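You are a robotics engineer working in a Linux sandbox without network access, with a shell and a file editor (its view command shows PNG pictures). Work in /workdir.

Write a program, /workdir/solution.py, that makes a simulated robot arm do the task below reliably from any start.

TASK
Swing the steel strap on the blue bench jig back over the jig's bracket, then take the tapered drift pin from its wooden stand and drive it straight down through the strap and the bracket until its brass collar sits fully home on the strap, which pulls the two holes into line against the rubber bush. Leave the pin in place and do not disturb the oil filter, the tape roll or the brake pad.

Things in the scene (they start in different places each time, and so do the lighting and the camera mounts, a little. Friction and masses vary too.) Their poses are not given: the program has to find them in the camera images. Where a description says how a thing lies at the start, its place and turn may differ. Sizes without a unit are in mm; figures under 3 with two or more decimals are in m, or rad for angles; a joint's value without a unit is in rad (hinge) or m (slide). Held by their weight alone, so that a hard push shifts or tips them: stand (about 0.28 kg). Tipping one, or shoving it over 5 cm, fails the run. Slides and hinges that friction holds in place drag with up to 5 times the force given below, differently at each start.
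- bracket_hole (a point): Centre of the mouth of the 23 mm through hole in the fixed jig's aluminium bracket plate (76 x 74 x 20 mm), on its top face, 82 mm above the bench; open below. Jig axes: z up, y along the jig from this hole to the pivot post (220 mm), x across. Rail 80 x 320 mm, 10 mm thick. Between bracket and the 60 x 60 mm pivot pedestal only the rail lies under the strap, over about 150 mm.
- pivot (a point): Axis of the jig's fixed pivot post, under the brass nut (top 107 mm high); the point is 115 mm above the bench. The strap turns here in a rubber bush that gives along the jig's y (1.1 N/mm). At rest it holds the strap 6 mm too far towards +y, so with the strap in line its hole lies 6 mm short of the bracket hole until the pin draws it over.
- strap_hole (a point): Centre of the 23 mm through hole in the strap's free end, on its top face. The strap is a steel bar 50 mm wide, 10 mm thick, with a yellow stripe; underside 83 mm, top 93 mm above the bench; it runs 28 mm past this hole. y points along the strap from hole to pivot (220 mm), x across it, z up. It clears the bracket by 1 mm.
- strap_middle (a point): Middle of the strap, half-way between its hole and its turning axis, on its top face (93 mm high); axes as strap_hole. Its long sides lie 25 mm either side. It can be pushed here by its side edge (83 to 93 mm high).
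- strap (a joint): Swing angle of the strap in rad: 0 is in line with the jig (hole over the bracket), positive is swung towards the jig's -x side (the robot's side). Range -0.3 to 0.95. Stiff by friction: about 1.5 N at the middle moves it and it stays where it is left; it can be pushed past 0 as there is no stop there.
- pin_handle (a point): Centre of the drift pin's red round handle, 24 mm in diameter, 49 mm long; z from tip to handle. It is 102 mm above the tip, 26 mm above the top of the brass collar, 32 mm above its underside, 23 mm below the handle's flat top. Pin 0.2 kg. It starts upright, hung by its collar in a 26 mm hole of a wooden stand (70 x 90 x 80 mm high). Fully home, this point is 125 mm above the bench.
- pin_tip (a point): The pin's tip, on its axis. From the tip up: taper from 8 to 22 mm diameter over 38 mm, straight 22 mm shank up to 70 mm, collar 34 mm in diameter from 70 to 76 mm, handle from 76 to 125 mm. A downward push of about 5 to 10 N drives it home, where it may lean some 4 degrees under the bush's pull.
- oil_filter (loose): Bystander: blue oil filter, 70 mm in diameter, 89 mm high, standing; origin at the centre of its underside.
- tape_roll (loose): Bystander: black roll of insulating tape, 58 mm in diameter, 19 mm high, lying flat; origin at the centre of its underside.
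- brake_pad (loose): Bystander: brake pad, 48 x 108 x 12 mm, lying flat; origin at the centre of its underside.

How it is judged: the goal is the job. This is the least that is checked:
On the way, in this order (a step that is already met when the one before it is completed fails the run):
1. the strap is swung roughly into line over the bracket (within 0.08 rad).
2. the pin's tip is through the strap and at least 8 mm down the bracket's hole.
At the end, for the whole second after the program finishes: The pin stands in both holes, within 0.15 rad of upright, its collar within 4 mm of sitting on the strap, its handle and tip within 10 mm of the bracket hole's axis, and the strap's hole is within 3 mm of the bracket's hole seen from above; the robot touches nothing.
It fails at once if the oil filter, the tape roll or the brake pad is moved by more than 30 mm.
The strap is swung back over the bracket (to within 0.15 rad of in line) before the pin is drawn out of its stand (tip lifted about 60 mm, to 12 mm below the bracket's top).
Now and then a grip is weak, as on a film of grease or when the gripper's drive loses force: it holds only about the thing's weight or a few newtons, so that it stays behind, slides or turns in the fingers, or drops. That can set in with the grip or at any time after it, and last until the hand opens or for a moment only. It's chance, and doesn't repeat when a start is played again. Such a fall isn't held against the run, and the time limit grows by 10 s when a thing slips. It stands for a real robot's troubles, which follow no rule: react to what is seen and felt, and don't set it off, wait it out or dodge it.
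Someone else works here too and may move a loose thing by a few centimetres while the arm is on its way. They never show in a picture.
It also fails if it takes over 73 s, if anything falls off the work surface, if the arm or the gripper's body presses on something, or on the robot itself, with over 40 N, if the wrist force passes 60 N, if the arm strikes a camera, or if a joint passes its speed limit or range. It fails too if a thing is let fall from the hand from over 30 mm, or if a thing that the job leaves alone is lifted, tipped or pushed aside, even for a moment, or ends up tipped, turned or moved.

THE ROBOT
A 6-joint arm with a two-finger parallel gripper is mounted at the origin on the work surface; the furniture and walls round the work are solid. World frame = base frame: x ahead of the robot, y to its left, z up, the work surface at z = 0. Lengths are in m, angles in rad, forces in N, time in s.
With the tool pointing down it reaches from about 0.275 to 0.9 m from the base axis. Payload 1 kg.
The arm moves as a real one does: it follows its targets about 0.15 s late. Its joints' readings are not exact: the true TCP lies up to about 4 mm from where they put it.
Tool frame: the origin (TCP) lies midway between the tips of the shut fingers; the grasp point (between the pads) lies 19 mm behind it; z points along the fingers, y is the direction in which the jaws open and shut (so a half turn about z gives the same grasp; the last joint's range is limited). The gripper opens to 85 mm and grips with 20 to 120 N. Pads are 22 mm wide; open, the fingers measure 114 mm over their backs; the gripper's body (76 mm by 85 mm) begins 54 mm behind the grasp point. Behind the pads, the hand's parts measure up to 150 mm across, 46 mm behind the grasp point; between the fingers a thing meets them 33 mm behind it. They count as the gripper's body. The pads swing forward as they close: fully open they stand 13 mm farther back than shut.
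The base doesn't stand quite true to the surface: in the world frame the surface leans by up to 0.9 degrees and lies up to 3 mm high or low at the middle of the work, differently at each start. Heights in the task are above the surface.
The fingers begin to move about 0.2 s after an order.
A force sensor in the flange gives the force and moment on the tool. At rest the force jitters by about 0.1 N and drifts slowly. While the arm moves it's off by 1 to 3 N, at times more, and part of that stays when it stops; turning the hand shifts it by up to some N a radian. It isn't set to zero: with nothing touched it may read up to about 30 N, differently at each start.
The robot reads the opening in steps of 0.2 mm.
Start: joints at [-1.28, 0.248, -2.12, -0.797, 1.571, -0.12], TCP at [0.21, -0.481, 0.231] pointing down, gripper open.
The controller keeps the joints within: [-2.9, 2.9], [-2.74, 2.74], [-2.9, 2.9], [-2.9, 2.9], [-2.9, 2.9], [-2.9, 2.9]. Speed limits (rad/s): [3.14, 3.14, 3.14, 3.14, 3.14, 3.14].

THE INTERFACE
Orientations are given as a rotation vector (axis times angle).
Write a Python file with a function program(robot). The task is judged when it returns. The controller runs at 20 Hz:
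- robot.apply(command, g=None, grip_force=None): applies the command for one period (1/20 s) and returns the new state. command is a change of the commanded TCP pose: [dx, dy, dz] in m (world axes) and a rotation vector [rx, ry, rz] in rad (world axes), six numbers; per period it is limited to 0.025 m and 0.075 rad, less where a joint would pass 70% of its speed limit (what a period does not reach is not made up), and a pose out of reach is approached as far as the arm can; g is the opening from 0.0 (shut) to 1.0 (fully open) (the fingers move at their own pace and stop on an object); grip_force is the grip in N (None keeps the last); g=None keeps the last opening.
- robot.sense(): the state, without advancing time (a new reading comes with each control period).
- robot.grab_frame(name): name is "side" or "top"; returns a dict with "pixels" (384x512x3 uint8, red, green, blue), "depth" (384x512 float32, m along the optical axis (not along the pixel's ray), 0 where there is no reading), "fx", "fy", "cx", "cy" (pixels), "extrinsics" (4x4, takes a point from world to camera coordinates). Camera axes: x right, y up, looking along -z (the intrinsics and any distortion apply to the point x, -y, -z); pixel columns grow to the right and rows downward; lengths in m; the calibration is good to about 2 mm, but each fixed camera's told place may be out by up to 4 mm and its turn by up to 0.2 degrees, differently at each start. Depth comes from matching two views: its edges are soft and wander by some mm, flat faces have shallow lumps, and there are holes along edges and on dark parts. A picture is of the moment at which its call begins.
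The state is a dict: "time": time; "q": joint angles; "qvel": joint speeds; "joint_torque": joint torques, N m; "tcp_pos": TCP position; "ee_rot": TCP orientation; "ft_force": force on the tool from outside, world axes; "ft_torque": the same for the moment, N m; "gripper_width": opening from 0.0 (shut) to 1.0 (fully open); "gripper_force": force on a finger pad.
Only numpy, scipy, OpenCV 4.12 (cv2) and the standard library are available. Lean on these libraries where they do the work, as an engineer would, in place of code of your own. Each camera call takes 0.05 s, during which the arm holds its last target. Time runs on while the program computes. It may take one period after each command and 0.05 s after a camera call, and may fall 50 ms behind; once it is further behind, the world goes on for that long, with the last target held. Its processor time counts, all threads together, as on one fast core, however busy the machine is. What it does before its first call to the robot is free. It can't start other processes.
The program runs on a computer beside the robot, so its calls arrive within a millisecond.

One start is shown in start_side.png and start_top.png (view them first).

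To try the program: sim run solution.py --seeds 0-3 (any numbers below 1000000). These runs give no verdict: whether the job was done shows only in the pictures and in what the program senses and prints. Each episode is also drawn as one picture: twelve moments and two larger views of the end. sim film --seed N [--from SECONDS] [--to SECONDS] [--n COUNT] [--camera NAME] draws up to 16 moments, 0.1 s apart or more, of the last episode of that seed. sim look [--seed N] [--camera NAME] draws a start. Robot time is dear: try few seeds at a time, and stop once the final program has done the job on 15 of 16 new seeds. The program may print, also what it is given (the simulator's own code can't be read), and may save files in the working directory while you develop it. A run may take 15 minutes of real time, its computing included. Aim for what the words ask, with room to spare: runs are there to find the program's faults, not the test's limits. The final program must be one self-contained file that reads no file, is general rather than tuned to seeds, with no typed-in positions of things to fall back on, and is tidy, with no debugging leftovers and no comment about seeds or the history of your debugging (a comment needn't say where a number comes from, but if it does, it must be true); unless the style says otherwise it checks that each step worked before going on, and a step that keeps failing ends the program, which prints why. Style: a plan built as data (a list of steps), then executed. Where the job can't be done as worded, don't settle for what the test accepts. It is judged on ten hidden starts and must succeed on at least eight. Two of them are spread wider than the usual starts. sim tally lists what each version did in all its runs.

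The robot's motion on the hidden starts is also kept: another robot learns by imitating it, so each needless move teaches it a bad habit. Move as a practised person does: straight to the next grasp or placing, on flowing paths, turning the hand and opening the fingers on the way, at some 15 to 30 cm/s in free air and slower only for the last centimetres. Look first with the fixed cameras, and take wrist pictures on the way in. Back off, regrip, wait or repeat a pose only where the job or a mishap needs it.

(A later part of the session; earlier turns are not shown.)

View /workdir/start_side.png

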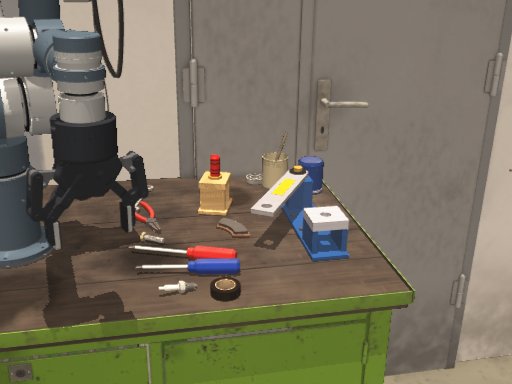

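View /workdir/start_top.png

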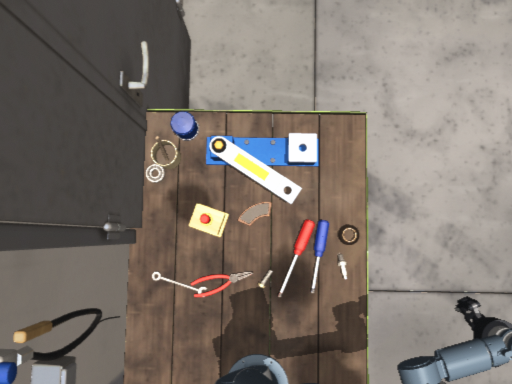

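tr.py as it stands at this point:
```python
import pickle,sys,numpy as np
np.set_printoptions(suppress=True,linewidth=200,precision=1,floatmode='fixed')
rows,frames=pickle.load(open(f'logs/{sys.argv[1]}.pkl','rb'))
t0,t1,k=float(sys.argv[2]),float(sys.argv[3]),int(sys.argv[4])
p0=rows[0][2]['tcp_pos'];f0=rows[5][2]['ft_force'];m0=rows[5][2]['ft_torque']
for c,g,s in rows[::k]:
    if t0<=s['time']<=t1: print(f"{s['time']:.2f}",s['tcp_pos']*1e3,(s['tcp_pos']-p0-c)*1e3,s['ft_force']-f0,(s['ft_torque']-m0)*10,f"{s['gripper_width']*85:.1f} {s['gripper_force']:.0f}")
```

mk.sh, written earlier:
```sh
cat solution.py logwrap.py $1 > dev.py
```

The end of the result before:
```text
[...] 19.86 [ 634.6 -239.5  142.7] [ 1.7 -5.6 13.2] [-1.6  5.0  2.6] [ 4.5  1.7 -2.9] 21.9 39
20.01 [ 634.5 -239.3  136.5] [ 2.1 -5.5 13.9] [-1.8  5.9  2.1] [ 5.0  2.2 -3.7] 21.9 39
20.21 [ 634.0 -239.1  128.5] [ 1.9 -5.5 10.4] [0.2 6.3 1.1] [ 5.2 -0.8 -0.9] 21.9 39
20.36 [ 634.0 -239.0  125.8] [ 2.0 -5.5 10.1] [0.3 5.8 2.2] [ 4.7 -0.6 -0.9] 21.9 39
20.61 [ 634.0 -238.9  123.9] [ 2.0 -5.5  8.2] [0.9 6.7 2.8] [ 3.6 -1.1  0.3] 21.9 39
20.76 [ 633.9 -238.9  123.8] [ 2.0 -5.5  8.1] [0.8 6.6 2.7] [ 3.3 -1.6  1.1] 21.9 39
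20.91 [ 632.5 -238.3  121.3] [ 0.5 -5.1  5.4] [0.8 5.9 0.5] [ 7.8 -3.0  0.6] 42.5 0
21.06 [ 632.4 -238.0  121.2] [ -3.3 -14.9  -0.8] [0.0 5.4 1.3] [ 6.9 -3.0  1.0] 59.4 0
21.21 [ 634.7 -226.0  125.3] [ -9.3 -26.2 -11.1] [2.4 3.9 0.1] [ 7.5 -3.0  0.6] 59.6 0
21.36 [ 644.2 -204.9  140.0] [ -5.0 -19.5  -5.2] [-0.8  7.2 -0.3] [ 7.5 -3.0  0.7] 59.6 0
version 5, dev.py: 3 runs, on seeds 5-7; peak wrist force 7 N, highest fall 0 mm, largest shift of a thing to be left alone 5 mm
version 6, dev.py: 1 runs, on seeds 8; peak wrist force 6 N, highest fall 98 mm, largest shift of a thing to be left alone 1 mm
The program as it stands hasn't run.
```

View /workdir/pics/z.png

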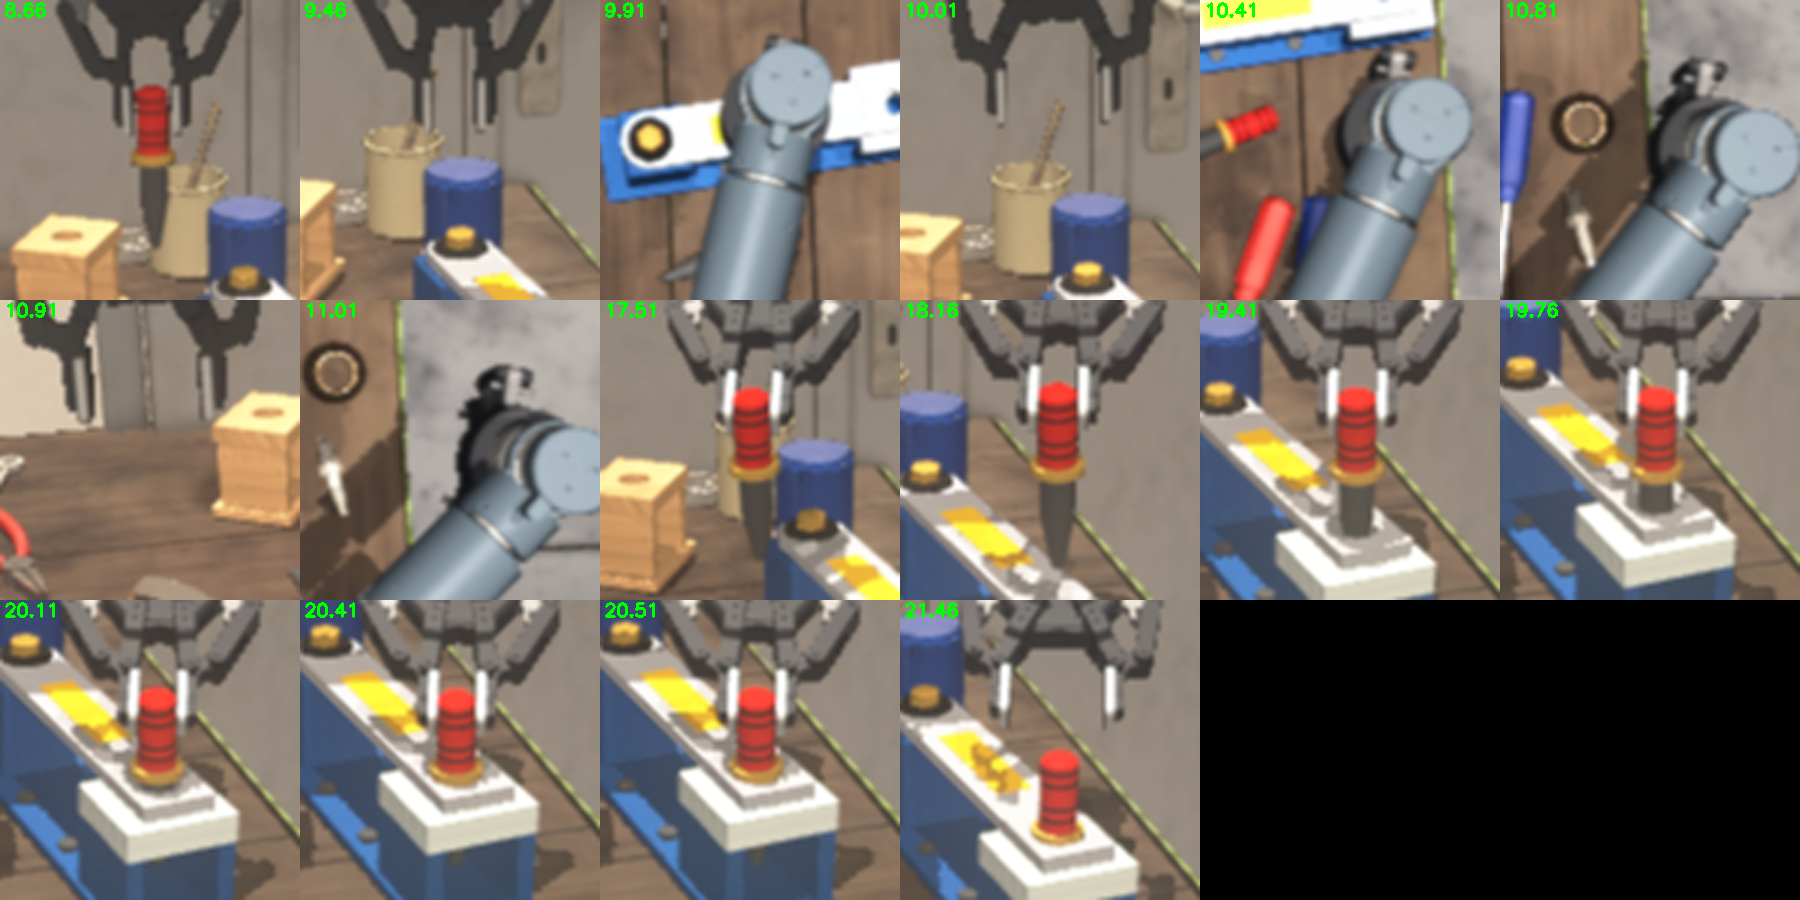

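```bash
cd /workdir; for k in 7842:5.3:7.2 79518:6.7:8.5 84857:6.1:7.9; do IFS=: read a b c <<<$k; echo $a; python3 tr.py $a $b $c 1; done
cat > f.py <<'E'
def slow_let_go(job):
    arm=job.arm; arm.opening=OPENING; f0=arm.force; o=[]
    for i in range(14):
        arm.tick(); v,_=job.look(); s=sight_handle(v,v.above(job.jig.hole,HANDLE_AT_HOME),.03)
        o.append(f"{arm.width*1e3:.0f}:{(v.height(v.at_range_of(s.ray,flat(job.jig.hole)))-HANDLE_AT_HOME)*1e3:.1f}")
    print("REL",*o)
    let_go(job)
PLAN[-1]=dataclasses.replace(PLAN[-1],act=slow_let_go)
E
sh mk.sh f.py; cp logs/84857.pkl logs/1.pkl; sim run dev.py --seeds 7 | grep -v "DBG \(push\|stand\|carry\)"; sim tally | tail -2;  python3 tr.py 84857 10.5 13.5 1
```

```text
7842
5.30 [499.6  82.3 152.7] [ 4.0 -5.0 23.5] [ 4.2  0.8 -0.3] [ 1.5 -1.3 -0.9] 59.6 0
5.35 [498.9  83.2 147.3] [ 3.4 -4.1 25.6] [ 3.6  2.1 -1.0] [ 0.9 -1.2 -1.0] 59.6 0
5.40 [498.1  83.9 140.5] [ 2.6 -3.4 30.1] [ 3.4  1.4 -1.6] [ 1.2 -1.0 -0.9] 59.6 0
5.50 [497.6  84.1 125.0] [ 2.9 -3.6 24.8] [ 3.4  1.4 -1.9] [ 1.0 -1.6 -0.8] 59.6 0
5.55 [497.0  84.3 118.6] [ 3.6 -4.0 23.5] [ 3.6  0.4 -1.9] [ 0.8 -0.8 -0.9] 59.6 0
5.60 [497.6  84.6 112.7] [ 4.3 -3.7 20.8] [ 5.6  1.1 -1.0] [ 1.0 -2.1 -1.0] 59.6 0
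5.65 [496.2  84.8 106.0] [ 2.9 -3.6 15.6] [ 2.1  0.6 -2.2] [ 0.8 -1.1 -0.9] 59.6 0
5.70 [495.1  85.1 101.0] [ 1.8 -3.3 10.8] [ 3.6  0.5 -1.8] [ 1.0 -1.3 -0.9] 59.6 0
5.75 [494.9  85.1  98.1] [ 1.6 -3.2  8.0] [ 3.6  1.4 -1.1] [ 0.9 -1.4 -0.9] 59.6 0
5.80 [495.0  85.4  96.7] [ 1.7 -2.9  6.7] [ 3.2  0.4 -0.5] [ 0.8 -1.1 -0.9] 59.6 0
5.85 [495.0  85.7  96.1] [ 1.8 -2.8  6.1] [ 3.6  0.2 -0.1] [ 0.8 -1.4 -1.0] 59.6 0
5.90 [494.9  85.9  95.8] [ 1.8 -2.6  5.9] [ 3.3  0.5 -0.6] [ 1.0 -1.4 -0.8] 53.8 0
5.95 [494.7  86.1  95.5] [ 1.7 -2.4  5.7] [ 3.1  0.7 -0.7] [ 1.1 -1.3 -0.8] 46.4 0
6.00 [494.5  86.2  95.2] [ 1.5 -2.3  5.5] [ 3.4  0.5 -0.7] [ 1.1 -1.5 -0.7] 38.8 0
6.05 [494.3  86.3  94.9] [ 1.3 -2.1  5.2] [ 3.9  0.8 -1.0] [ 1.0 -1.4 -0.8] 31.4 0
6.10 [494.2  86.3  94.7] [ 1.3 -2.2  5.1] [3.1 0.2 0.9] [ 0.3 -0.9 -0.8] 23.9 1
6.15 [494.3  86.4  94.8] [ 1.5 -2.1  5.2] [2.8 0.6 2.2] [ 0.5  0.6 -0.9] 22.9 40
6.20 [494.3  86.4  94.8] [ 1.5 -2.0  5.2] [2.6 0.2 1.7] [ 0.4  0.3 -0.9] 22.9 40
6.25 [494.3  86.4  94.8] [ 0.7 -2.2  4.7] [3.0 0.3 2.6] [ 0.2  0.8 -0.8] 22.9 40
6.30 [494.3  86.4  94.8] [-1.4 -2.5  3.2] [2.5 0.1 2.9] [-0.1  0.9 -0.9] 22.9 40
6.35 [494.3  86.4  94.8] [-1.9 -2.6  0.5] [ 2.9 -0.3  3.0] [-0.5  1.0 -0.9] 22.9 40
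6.40 [494.4  86.4  94.8] [-1.8 -2.6 -3.7] [ 2.4 -0.2  4.0] [-0.9  1.4 -0.8] 22.9 40
6.45 [493.9  86.9  94.9] [-2.3 -2.2 -9.4] [ 4.7  0.4 -3.3] [ 1.1 -3.2 -0.7] 22.9 39
6.50 [492.1  87.0  96.1] [ -4.1  -2.0 -15.5] [ 4.1 -0.1 -5.7] [ 0.4 -1.5 -0.8] 22.9 39
6.55 [492.2  87.1 100.8] [ -4.0  -1.9 -19.4] [ 2.9  0.1 -5.5] [ 0.8 -1.0 -0.8] 22.9 39
6.60 [493.3  87.3 107.6] [ -2.9  -1.7 -22.0] [ 3.8  1.8 -4.5] [ 1.4 -1.6 -0.8] 22.9 39
6.65 [493.7  87.3 115.2] [ -2.6  -1.7 -29.4] [ 5.2  1.6 -3.1] [ 1.0 -1.8 -0.9] 22.9 39
6.75 [494.2  87.4 134.2] [ -2.1  -1.6 -25.3] [ 3.0 -1.7 -1.9] [ 0.9 -1.1 -0.8] 22.9 39
6.80 [495.2  87.5 142.9] [ -1.1  -1.5 -26.2] [ 4.3  0.5 -3.7] [ 1.4 -3.1 -0.9] 22.9 39
6.85 [493.6  87.1 151.2] [ -2.7  -1.9 -26.6] [ 3.7  1.0 -6.3] [ 0.2 -0.1 -0.8] 22.9 39
6.90 [493.8  87.7 161.2] [ -2.5  -1.3 -27.4] [ 3.6  2.0 -5.5] [ 1.9 -1.1 -0.9] 22.9 39
7.00 [495.1  87.7 180.7] [ -1.2  -1.2 -15.3] [ 4.3  1.3 -2.0] [ 1.2 -1.0 -0.9] 22.9 39
7.05 [495.5  87.5 187.2] [ -1.2  -0.1 -11.8] [ 4.4  1.1 -2.4] [ 1.3 -2.1 -0.8] 22.9 39
7.10 [494.4  87.2 191.8] [-3.2  2.6 -8.8] [ 2.3 -0.2 -3.6] [ 0.3 -0.8 -0.9] 22.9 39
7.15 [494.4  87.8 196.2] [-5.0  8.5 -5.2] [ 1.7  2.2 -2.8] [ 2.1 -0.6 -0.8] 22.9 39
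7.20 [495.3  86.1 199.5] [-6.6 14.8 -1.9] [ 1.7  2.9 -2.4] [ 2.2 -0.6 -0.8] 22.9 39
79518
6.71 [419.9 205.0 155.0] [ 5.9 -6.2 30.0] [1.6 1.1 0.5] [ 0.6 -0.7  1.0] 59.6 0
6.76 [419.2 205.5 148.5] [ 5.2 -5.7 34.7] [ 2.1  0.7 -0.6] [ 0.6 -0.7  0.9] 59.6 0
6.86 [418.6 205.4 132.8] [ 5.3 -5.8 29.4] [ 3.0 -0.0 -0.5] [ 0.7 -1.0  0.9] 59.6 0
6.91 [418.0 205.4 126.6] [ 7.3 -5.7 28.2] [ 1.0 -1.1 -0.3] [ 0.3 -0.3  1.0] 59.6 0
6.96 [418.5 205.8 120.6] [ 8.8 -5.3 25.4] [2.9 0.9 2.2] [ 0.9 -1.7  0.9] 59.6 0
7.01 [416.5 205.4 113.9] [ 6.8 -5.7 20.1] [ 0.8  0.7 -0.2] [ 0.6 -0.6  1.0] 59.6 0
7.06 [414.8 205.3 108.8] [ 5.1 -5.8 15.4] [1.1 0.8 0.2] [ 0.6 -0.5  1.0] 59.6 0
7.11 [414.2 205.2 105.9] [ 4.6 -5.9 12.5] [1.2 0.6 0.3] [ 0.5 -0.6  1.1] 59.6 0
7.16 [413.9 205.6 104.4] [ 4.3 -5.6 11.1] [2.1 0.2 0.0] [ 0.7 -0.9  0.9] 59.6 0
7.21 [413.6 205.7 103.4] [ 4.1 -5.4 10.3] [ 1.9 -0.1 -0.1] [ 0.6 -0.8  1.0] 59.6 0
7.26 [413.2 205.9 102.9] [ 3.8 -5.2  9.8] [ 1.8  0.3 -0.2] [ 0.7 -1.0  1.0] 53.8 0
7.31 [412.8 206.0 102.4] [ 3.5 -5.1  9.4] [2.0 0.6 0.5] [ 0.7 -0.7  0.8] 46.4 0
7.36 [412.3 206.1 101.9] [ 3.2 -5.0  9.1] [1.8 0.5 0.9] [ 0.7 -0.8  0.9] 38.8 0
7.41 [412.1 206.0 101.6] [ 3.0 -5.1  8.8] [ 2.6 -0.2  1.4] [ 0.1 -2.1  1.0] 31.4 0
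7.46 [412.6 206.0 101.8] [ 3.5 -5.0  9.0] [ 3.5 -0.2  1.4] [ 0.1 -4.1  1.1] 23.9 1
7.51 [412.6 206.2 101.9] [ 3.6 -4.8  9.2] [ 2.0 -0.3  3.9] [-0.6 -1.1  1.1] 22.9 39
7.56 [412.6 206.2 101.9] [ 3.6 -4.7  9.1] [ 2.2 -0.8  4.7] [-0.8 -1.0  0.9] 22.9 39
7.61 [412.6 206.2 101.9] [ 3.0 -5.1  8.6] [ 2.0 -0.8  6.7] [-1.2 -0.6  1.1] 22.9 39
7.66 [412.6 206.2 101.9] [ 1.1 -6.0  7.2] [ 2.1 -0.4  6.9] [-1.3 -0.4  1.0] 22.9 39
7.71 [412.6 206.3 101.9] [ 0.7 -6.2  4.5] [ 2.4 -0.6  6.5] [-1.6 -0.7  1.1] 22.9 39
7.76 [412.6 206.3 101.9] [ 0.7 -6.2  0.3] [ 3.4 -1.1  5.4] [-1.6 -2.3  1.1] 22.9 39
7.81 [411.6 206.4 101.9] [-0.3 -6.1 -5.4] [ 3.9  0.7 -1.7] [ 1.0 -4.1  0.9] 22.9 39
7.86 [409.2 206.0 102.9] [ -2.7  -6.4 -11.7] [ 1.4  0.6 -4.3] [ 0.5 -0.3  0.8] 22.9 39
7.91 [409.0 206.0 107.2] [ -3.0  -6.5 -16.0] [ 1.2 -0.2 -3.3] [ 0.3 -0.7  1.0] 22.9 39
7.96 [409.8 206.3 113.7] [ -2.2  -6.2 -18.9] [ 2.4 -0.4 -2.9] [ 0.7 -1.3  0.9] 22.9 39
8.01 [410.0 206.4 121.1] [ -2.0  -6.0 -26.4] [ 2.0 -0.0 -3.9] [ 0.6 -1.4  1.0] 22.9 39
8.11 [410.7 206.8 140.2] [ -1.3  -5.7 -22.3] [ 0.8 -0.3 -0.6] [ 0.3 -0.6  1.0] 22.9 39
8.16 [411.4 207.0 148.6] [ -0.6  -5.4 -23.4] [ 3.0  1.3 -1.7] [ 1.4 -2.4  1.0] 22.9 39
8.21 [410.0 206.4 157.0] [ -2.0  -6.1 -23.8] [ 1.1 -1.0 -3.4] [-0.5 -0.1  0.9] 22.9 39
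8.26 [410.2 206.9 167.0] [ -1.8  -5.6 -24.5] [ 2.7  1.5 -4.3] [ 1.2 -0.8  0.9] 22.9 39
8.36 [411.3 207.4 186.4] [ -0.8  -4.9 -12.6] [1.0 0.1 0.3] [ 1.2 -0.5  1.0] 22.9 39
8.41 [411.8 207.0 192.8] [-1.2 -4.4 -9.2] [ 2.3  0.8 -1.8] [ 0.4 -1.9  0.8] 22.9 39
8.46 [410.7 206.9 197.5] [-4.3 -2.1 -6.2] [ 0.3  0.4 -1.9] [ 0.3 -0.2  1.1] 22.9 39
84857
6.11 [479.5 170.9 151.1] [ 4.4 -5.5 26.2] [ 1.8 -1.1 -0.5] [ 0.4 -0.3  0.4] 59.6 0
6.16 [478.6 171.3 144.3] [ 3.6 -5.2 30.6] [ 1.8  0.2 -0.4] [ 0.5 -0.1  0.3] 59.6 0
6.26 [478.2 171.3 128.7] [ 4.0 -5.1 25.4] [ 1.9  0.9 -0.7] [ 0.4 -0.7  0.3] 59.6 0
6.31 [477.5 171.3 122.3] [ 5.1 -5.0 24.1] [ 0.7 -0.7 -0.3] [0.2 0.1 0.4] 59.6 0
6.36 [478.1 171.6 116.4] [ 5.7 -4.7 21.3] [2.0 0.9 0.9] [ 0.6 -1.1  0.3] 59.6 0
6.41 [476.6 171.2 109.8] [ 4.2 -5.1 16.1] [ 2.0 -1.3 -1.6] [ 0.2 -0.3  0.3] 59.6 0
6.46 [475.3 171.1 104.7] [ 3.0 -5.2 11.3] [ 1.7 -0.3 -1.9] [ 0.4 -0.2  0.4] 59.6 0
6.51 [475.1 171.1 101.8] [ 2.8 -5.2  8.5] [ 1.1 -0.5 -1.1] [ 0.2 -0.4  0.4] 59.6 0
6.56 [475.0 171.4 100.3] [ 2.8 -4.9  7.1] [ 1.8  0.1 -0.5] [ 0.4 -0.4  0.3] 59.6 0
6.61 [474.9 171.6  99.5] [ 2.8 -4.7  6.4] [ 2.2 -0.5  0.3] [ 0.2 -0.4  0.3] 59.6 0
6.66 [474.8 171.7  99.1] [ 2.7 -4.6  6.1] [ 2.5 -0.2 -0.0] [ 0.3 -0.6  0.4] 53.8 0
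6.71 [474.6 171.8  98.7] [ 2.6 -4.5  5.8] [ 2.2  0.1 -0.6] [ 0.4 -0.5  0.4] 46.4 0
6.76 [474.3 171.8  98.3] [ 2.4 -4.4  5.5] [ 2.2 -0.7 -0.4] [ 0.3 -0.5  0.3] 38.8 0
6.81 [474.1 171.9  98.0] [ 2.1 -4.3  5.2] [ 1.6 -0.6 -0.4] [ 0.3 -0.5  0.3] 31.4 0
6.86 [474.3 171.8  98.0] [ 2.4 -4.4  5.2] [ 3.2 -0.5  0.3] [-0.1 -2.2  0.5] 23.9 1
6.91 [474.4 171.9  98.1] [ 2.5 -4.3  5.4] [ 0.9 -0.6  3.6] [-0.9  1.4  0.4] 22.9 40
6.96 [474.4 171.9  98.1] [ 2.6 -4.2  5.3] [ 0.8 -1.0  3.8] [-0.5  1.6  0.4] 22.9 40
7.01 [474.4 171.9  98.1] [ 1.9 -4.5  4.8] [ 1.3 -0.9  3.8] [-1.0  1.1  0.3] 22.9 40
7.06 [474.4 171.9  98.1] [-0.2 -5.2  3.3] [ 1.1 -0.8  4.3] [-0.7  1.4  0.4] 22.9 40
7.11 [474.4 171.9  98.1] [-0.6 -5.4  0.6] [ 1.3 -1.1  4.2] [-1.2  1.1  0.3] 22.9 40
7.16 [474.4 171.9  98.1] [-0.6 -5.3 -3.6] [ 0.4 -1.2  5.8] [-2.0  1.8  0.3] 22.9 40
7.21 [474.0 172.0  98.2] [-1.0 -5.2 -9.2] [ 4.1 -0.0 -2.6] [ 1.0 -6.1  0.4] 22.9 39
7.26 [472.0 171.9  99.2] [ -3.0  -5.4 -15.6] [ 1.8 -0.4 -4.4] [ 0.6 -0.9  0.4] 22.9 39
7.31 [471.5 171.9 103.3] [ -3.6  -5.3 -20.0] [ 1.7 -0.2 -3.7] [ 0.5 -0.1  0.4] 22.9 39
7.36 [472.4 172.1 110.1] [ -2.6  -5.1 -22.7] [ 3.0  0.6 -3.8] [ 0.5 -0.7  0.3] 22.9 39
7.41 [472.9 172.2 117.7] [ -2.1  -5.0 -30.0] [ 1.3 -0.6 -3.6] [ 0.6 -0.9  0.4] 22.9 39
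7.51 [473.5 172.5 136.8] [ -1.6  -4.8 -25.9] [ 0.2 -1.3 -1.8] [0.3 0.0 0.3] 22.9 39
7.56 [474.4 172.7 145.4] [ -0.7  -4.5 -26.8] [ 3.9  0.6 -2.6] [ 1.1 -2.0  0.4] 22.9 39
7.61 [472.9 172.1 153.7] [ -2.2  -5.1 -27.2] [ 1.1 -0.4 -3.9] [-0.5  0.3  0.4] 22.9 39
7.66 [473.1 172.7 163.7] [ -2.0  -4.5 -28.0] [ 2.0  1.9 -3.7] [ 1.4 -0.3  0.3] 22.9 39
7.76 [474.4 172.9 183.2] [ -0.8  -4.1 -15.9] [ 1.8  0.3 -1.8] [ 0.8 -0.4  0.3] 22.9 39
7.81 [474.7 172.8 189.7] [ -1.0  -3.2 -12.4] [ 3.0  0.3 -1.7] [ 0.6 -1.3  0.4] 22.9 39
7.86 [473.7 172.4 194.3] [-3.4 -0.7 -9.5] [ 2.1 -0.5 -2.4] [-0.2 -0.1  0.4] 22.9 39
seed 7: ran (15.65 s, 0.15 s of it while the program computed)
  peaks (forces smoothed over 0.04 s; joint_speed as a share of its limit): {'wrist_N': 6.3, 'joint_speed': 0.27}
  printed:
    DBG strap -0.003
    DBG grip 6.95 [-0.5  1.4  0.5] 0.02290222482435597 39.72889870405197 [ -0.1   0.  -13.2]
    DBG draw 7.5 True -1.4 [-0.7  1.4  0.5]
    DBG draw 7.75 True -1.2 [-0.8  1.4  0.5]
    DBG press 11.1 168.1 -0.3 [ 0.4  0.8 -0.5]
    DBG press 11.45 151.3 -0.2 [-0.3  1.9  1.7]
    DBG press 11.8 134.2 -0.8 [1.7 1.6 2. ]
    DBG press 12.1 124.7 -1.0 [3.  1.9 1.4]
    DBG press 12.2 123.1 -0.9 [3.4 1.5 1.6]
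    REL 23:-0.7 23:-0.7 36:-1.9 51:-6.3 59:-6.5 60:-6.5 60:-6.5 60:-6.5 60:-6.5 60:-6.5 60:-6.5 60:-6.5 60:-6.5 60:-6.5
    DBG home -6.3 [ 0.2 -0.1]
    Done: the pin is home.
    log 84857
seed 7 drawn, picture: /workdir/pics/film_20_7.png
1 run
version 7, dev.py: 1 runs, on seeds 7; peak wrist force 6 N, highest fall 0 mm, largest shift of a thing to be left alone 3 mm
The program as it stands hasn't run.
10.50 [ 674.8 -226.2  173.3] [ 1.4 -4.3  9.0] [ 1.0 -0.1 -2.2] [ 0.5 -0.4  0.4] 22.9 39
10.55 [ 674.8 -226.2  171.5] [ 1.4 -4.3  8.9] [ 0.7 -0.2 -1.6] [ 0.5 -0.4  0.4] 22.9 39
10.60 [ 674.7 -226.3  169.8] [ 1.3 -4.4  8.9] [ 0.9 -0.1 -2.4] [ 0.4 -0.5  0.3] 22.9 39
10.65 [ 674.7 -226.3  168.0] [ 1.3 -4.4  8.9] [ 0.5  0.7 -1.6] [ 0.3 -0.5  0.4] 22.9 39
10.70 [ 674.7 -226.3  166.3] [ 1.3 -4.4  8.9] [ 0.1  0.7 -2.4] [ 0.4 -0.5  0.4] 22.9 39
10.75 [ 674.7 -226.3  164.5] [ 1.3 -4.4  8.9] [ 0.3  0.2 -2.6] [ 0.3 -0.4  0.3] 22.9 39
10.80 [ 674.7 -226.3  162.8] [ 1.4 -4.1  9.8] [ 0.1  0.3 -2.6] [ 0.5 -0.4  0.3] 22.9 39
10.85 [ 674.8 -226.3  161.0] [ 1.6 -3.8 11.1] [ 0.4  0.9 -1.8] [ 0.5 -0.4  0.4] 22.9 39
10.90 [ 674.9 -226.5  158.9] [ 1.8 -3.6 12.0] [ 1.0  0.6 -2.0] [ 0.4 -0.6  0.4] 22.9 39
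10.95 [ 674.8 -226.8  156.3] [ 1.8 -3.6 12.4] [ 1.5  0.2 -3.0] [ 0.5 -0.5  0.4] 22.9 39
11.00 [ 674.6 -227.1  153.2] [ 1.6 -3.5 12.3] [ 2.1  1.3 -2.9] [ 0.5 -0.5  0.4] 22.9 39
11.05 [ 674.3 -227.3  150.0] [ 1.5 -3.4 12.1] [ 1.1  1.4 -2.5] [ 0.9 -0.7  0.3] 22.9 39
11.15 [ 674.3 -227.4  144.3] [ 1.5 -3.1  9.4] [ 1.1  1.3 -3.0] [ 2.6 -2.0  0.3] 22.9 39
11.20 [ 674.3 -227.4  142.4] [ 1.6 -2.7 10.4] [ 0.6  1.6 -1.7] [ 3.4 -1.8  0.4] 22.9 39
11.25 [ 674.8 -227.6  140.9] [ 2.2 -2.6 12.0] [ 0.5  1.9 -1.0] [ 4.4 -1.5  0.3] 22.9 39
11.30 [ 675.0 -227.8  138.8] [ 2.4 -2.9 12.8] [ 0.9  2.0 -1.1] [ 5.5 -1.7  0.3] 22.9 39
11.35 [ 674.9 -228.1  135.9] [ 2.3 -3.2 12.9] [ 1.4  2.3 -0.6] [ 5.5 -2.0  0.4] 22.9 39
11.40 [ 674.8 -228.5  133.0] [ 2.3 -3.6 13.0] [ 1.4  2.5 -0.8] [ 5.4 -2.4  0.4] 22.9 39
11.50 [ 674.7 -229.1  127.5] [ 2.1 -4.2 10.4] [ 3.4  1.6 -1.2] [ 3.2 -6.1  0.3] 22.9 40
11.55 [ 674.7 -229.3  125.5] [ 2.1 -4.3 11.1] [ 2.5  1.1 -0.4] [ 4.1 -5.3  0.4] 22.9 40
11.60 [ 674.7 -229.2  123.7] [ 2.2 -4.3 11.6] [2.6 1.5 0.2] [ 4.7 -4.1  0.3] 22.9 40
11.65 [ 674.7 -229.2  121.1] [ 2.1 -4.3 11.2] [ 3.4  2.4 -0.7] [ 4.1 -6.0  0.3] 22.9 40
11.70 [ 674.7 -229.2  118.7] [ 2.0 -4.4 10.6] [ 3.4  2.1 -0.4] [ 4.1 -7.1  0.3] 22.9 40
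11.75 [ 674.7 -229.1  116.4] [ 2.0 -4.4  9.9] [ 3.5  1.2 -0.5] [ 3.9 -7.5  0.4] 22.9 40
11.85 [ 674.6 -229.1  112.7] [ 1.9 -4.3  7.4] [ 4.9  1.7 -1.5] [ 3.6 -9.8  0.3] 22.9 40
11.90 [ 674.7 -229.1  111.6] [ 1.7 -4.4  7.2] [ 4.1  2.9 -0.5] [ 4.0 -9.0  0.3] 22.9 40
11.95 [ 674.7 -229.1  110.8] [ 1.6 -4.5  7.0] [ 4.6  2.3 -0.4] [ 4.4 -8.5  0.3] 22.9 40
12.00 [ 674.7 -229.1  109.7] [ 1.5 -4.6  6.1] [ 4.7  2.3 -0.9] [ 4.2 -9.5  0.3] 22.9 40
12.05 [ 674.7 -229.1  108.9] [ 1.3 -4.7  5.3] [ 4.8  2.3 -0.9] [  4.2 -10.0   0.4] 22.9 40
12.15 [ 674.7 -229.1  108.1] [ 1.1 -4.8  4.5] [ 5.3  2.0 -0.8] [  4.3 -10.6   0.3] 22.9 40
12.25 [ 674.7 -229.1  107.9] [ 1.1 -4.8  4.2] [ 5.6  2.0 -0.2] [  4.3 -11.0   0.4] 22.9 40
12.35 [ 674.7 -229.1  107.8] [ 1.1 -4.8  4.1] [ 5.7  1.8 -0.5] [  4.4 -11.1   0.4] 22.9 40
12.45 [ 672.8 -230.9  106.9] [-0.8 -6.6  3.2] [-0.3  0.2  0.3] [0.6 0.2 0.3] 28.7 0
12.55 [ 672.9 -230.7  106.5] [-0.8 -6.5  2.8] [ 0.4  0.7 -1.2] [ 0.9 -0.4  0.3] 43.5 0
12.65 [ 672.9 -230.8  106.4] [-0.8 -6.7  2.7] [ 0.6  0.6 -0.6] [ 0.1 -0.3  0.4] 58.2 0
12.75 [ 673.5 -229.6  106.6] [-0.3 -5.4  2.9] [ 1.3  1.0 -0.5] [ 0.8 -0.6  0.3] 59.6 0
12.85 [ 673.1 -230.3  106.4] [-0.6 -6.1  2.6] [ 0.7  0.1 -1.1] [ 0.0 -0.3  0.4] 59.6 0
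12.95 [ 673.6 -229.3  106.6] [-0.2 -5.2  2.8] [ 0.8  0.7 -0.4] [ 0.4 -0.4  0.3] 59.6 0
13.05 [ 673.8 -229.1  106.6] [ 0.0 -5.0  2.8] [ 0.7  0.3 -0.7] [ 0.4 -0.3  0.4] 59.6 0
13.15 [ 674.4 -228.8  107.1] [ 0.6 -4.7  3.3] [ 0.6  0.4 -0.4] [ 0.3 -0.4  0.3] 59.6 0
13.25 [ 674.6 -228.6  107.2] [ 0.8 -4.5  3.3] [ 0.8  0.3 -0.7] [ 0.4 -0.4  0.4] 59.6 0
13.35 [ 674.8 -228.5  107.3] [ 1.0 -4.4  3.5] [ 0.9  0.1 -0.5] [ 0.3 -0.4  0.3] 59.6 0
13.45 [ 674.9 -228.5  107.4] [ 1.1 -4.4  3.5] [ 0.8 -0.1 -0.4] [ 0.4 -0.3  0.3] 59.6 0
```

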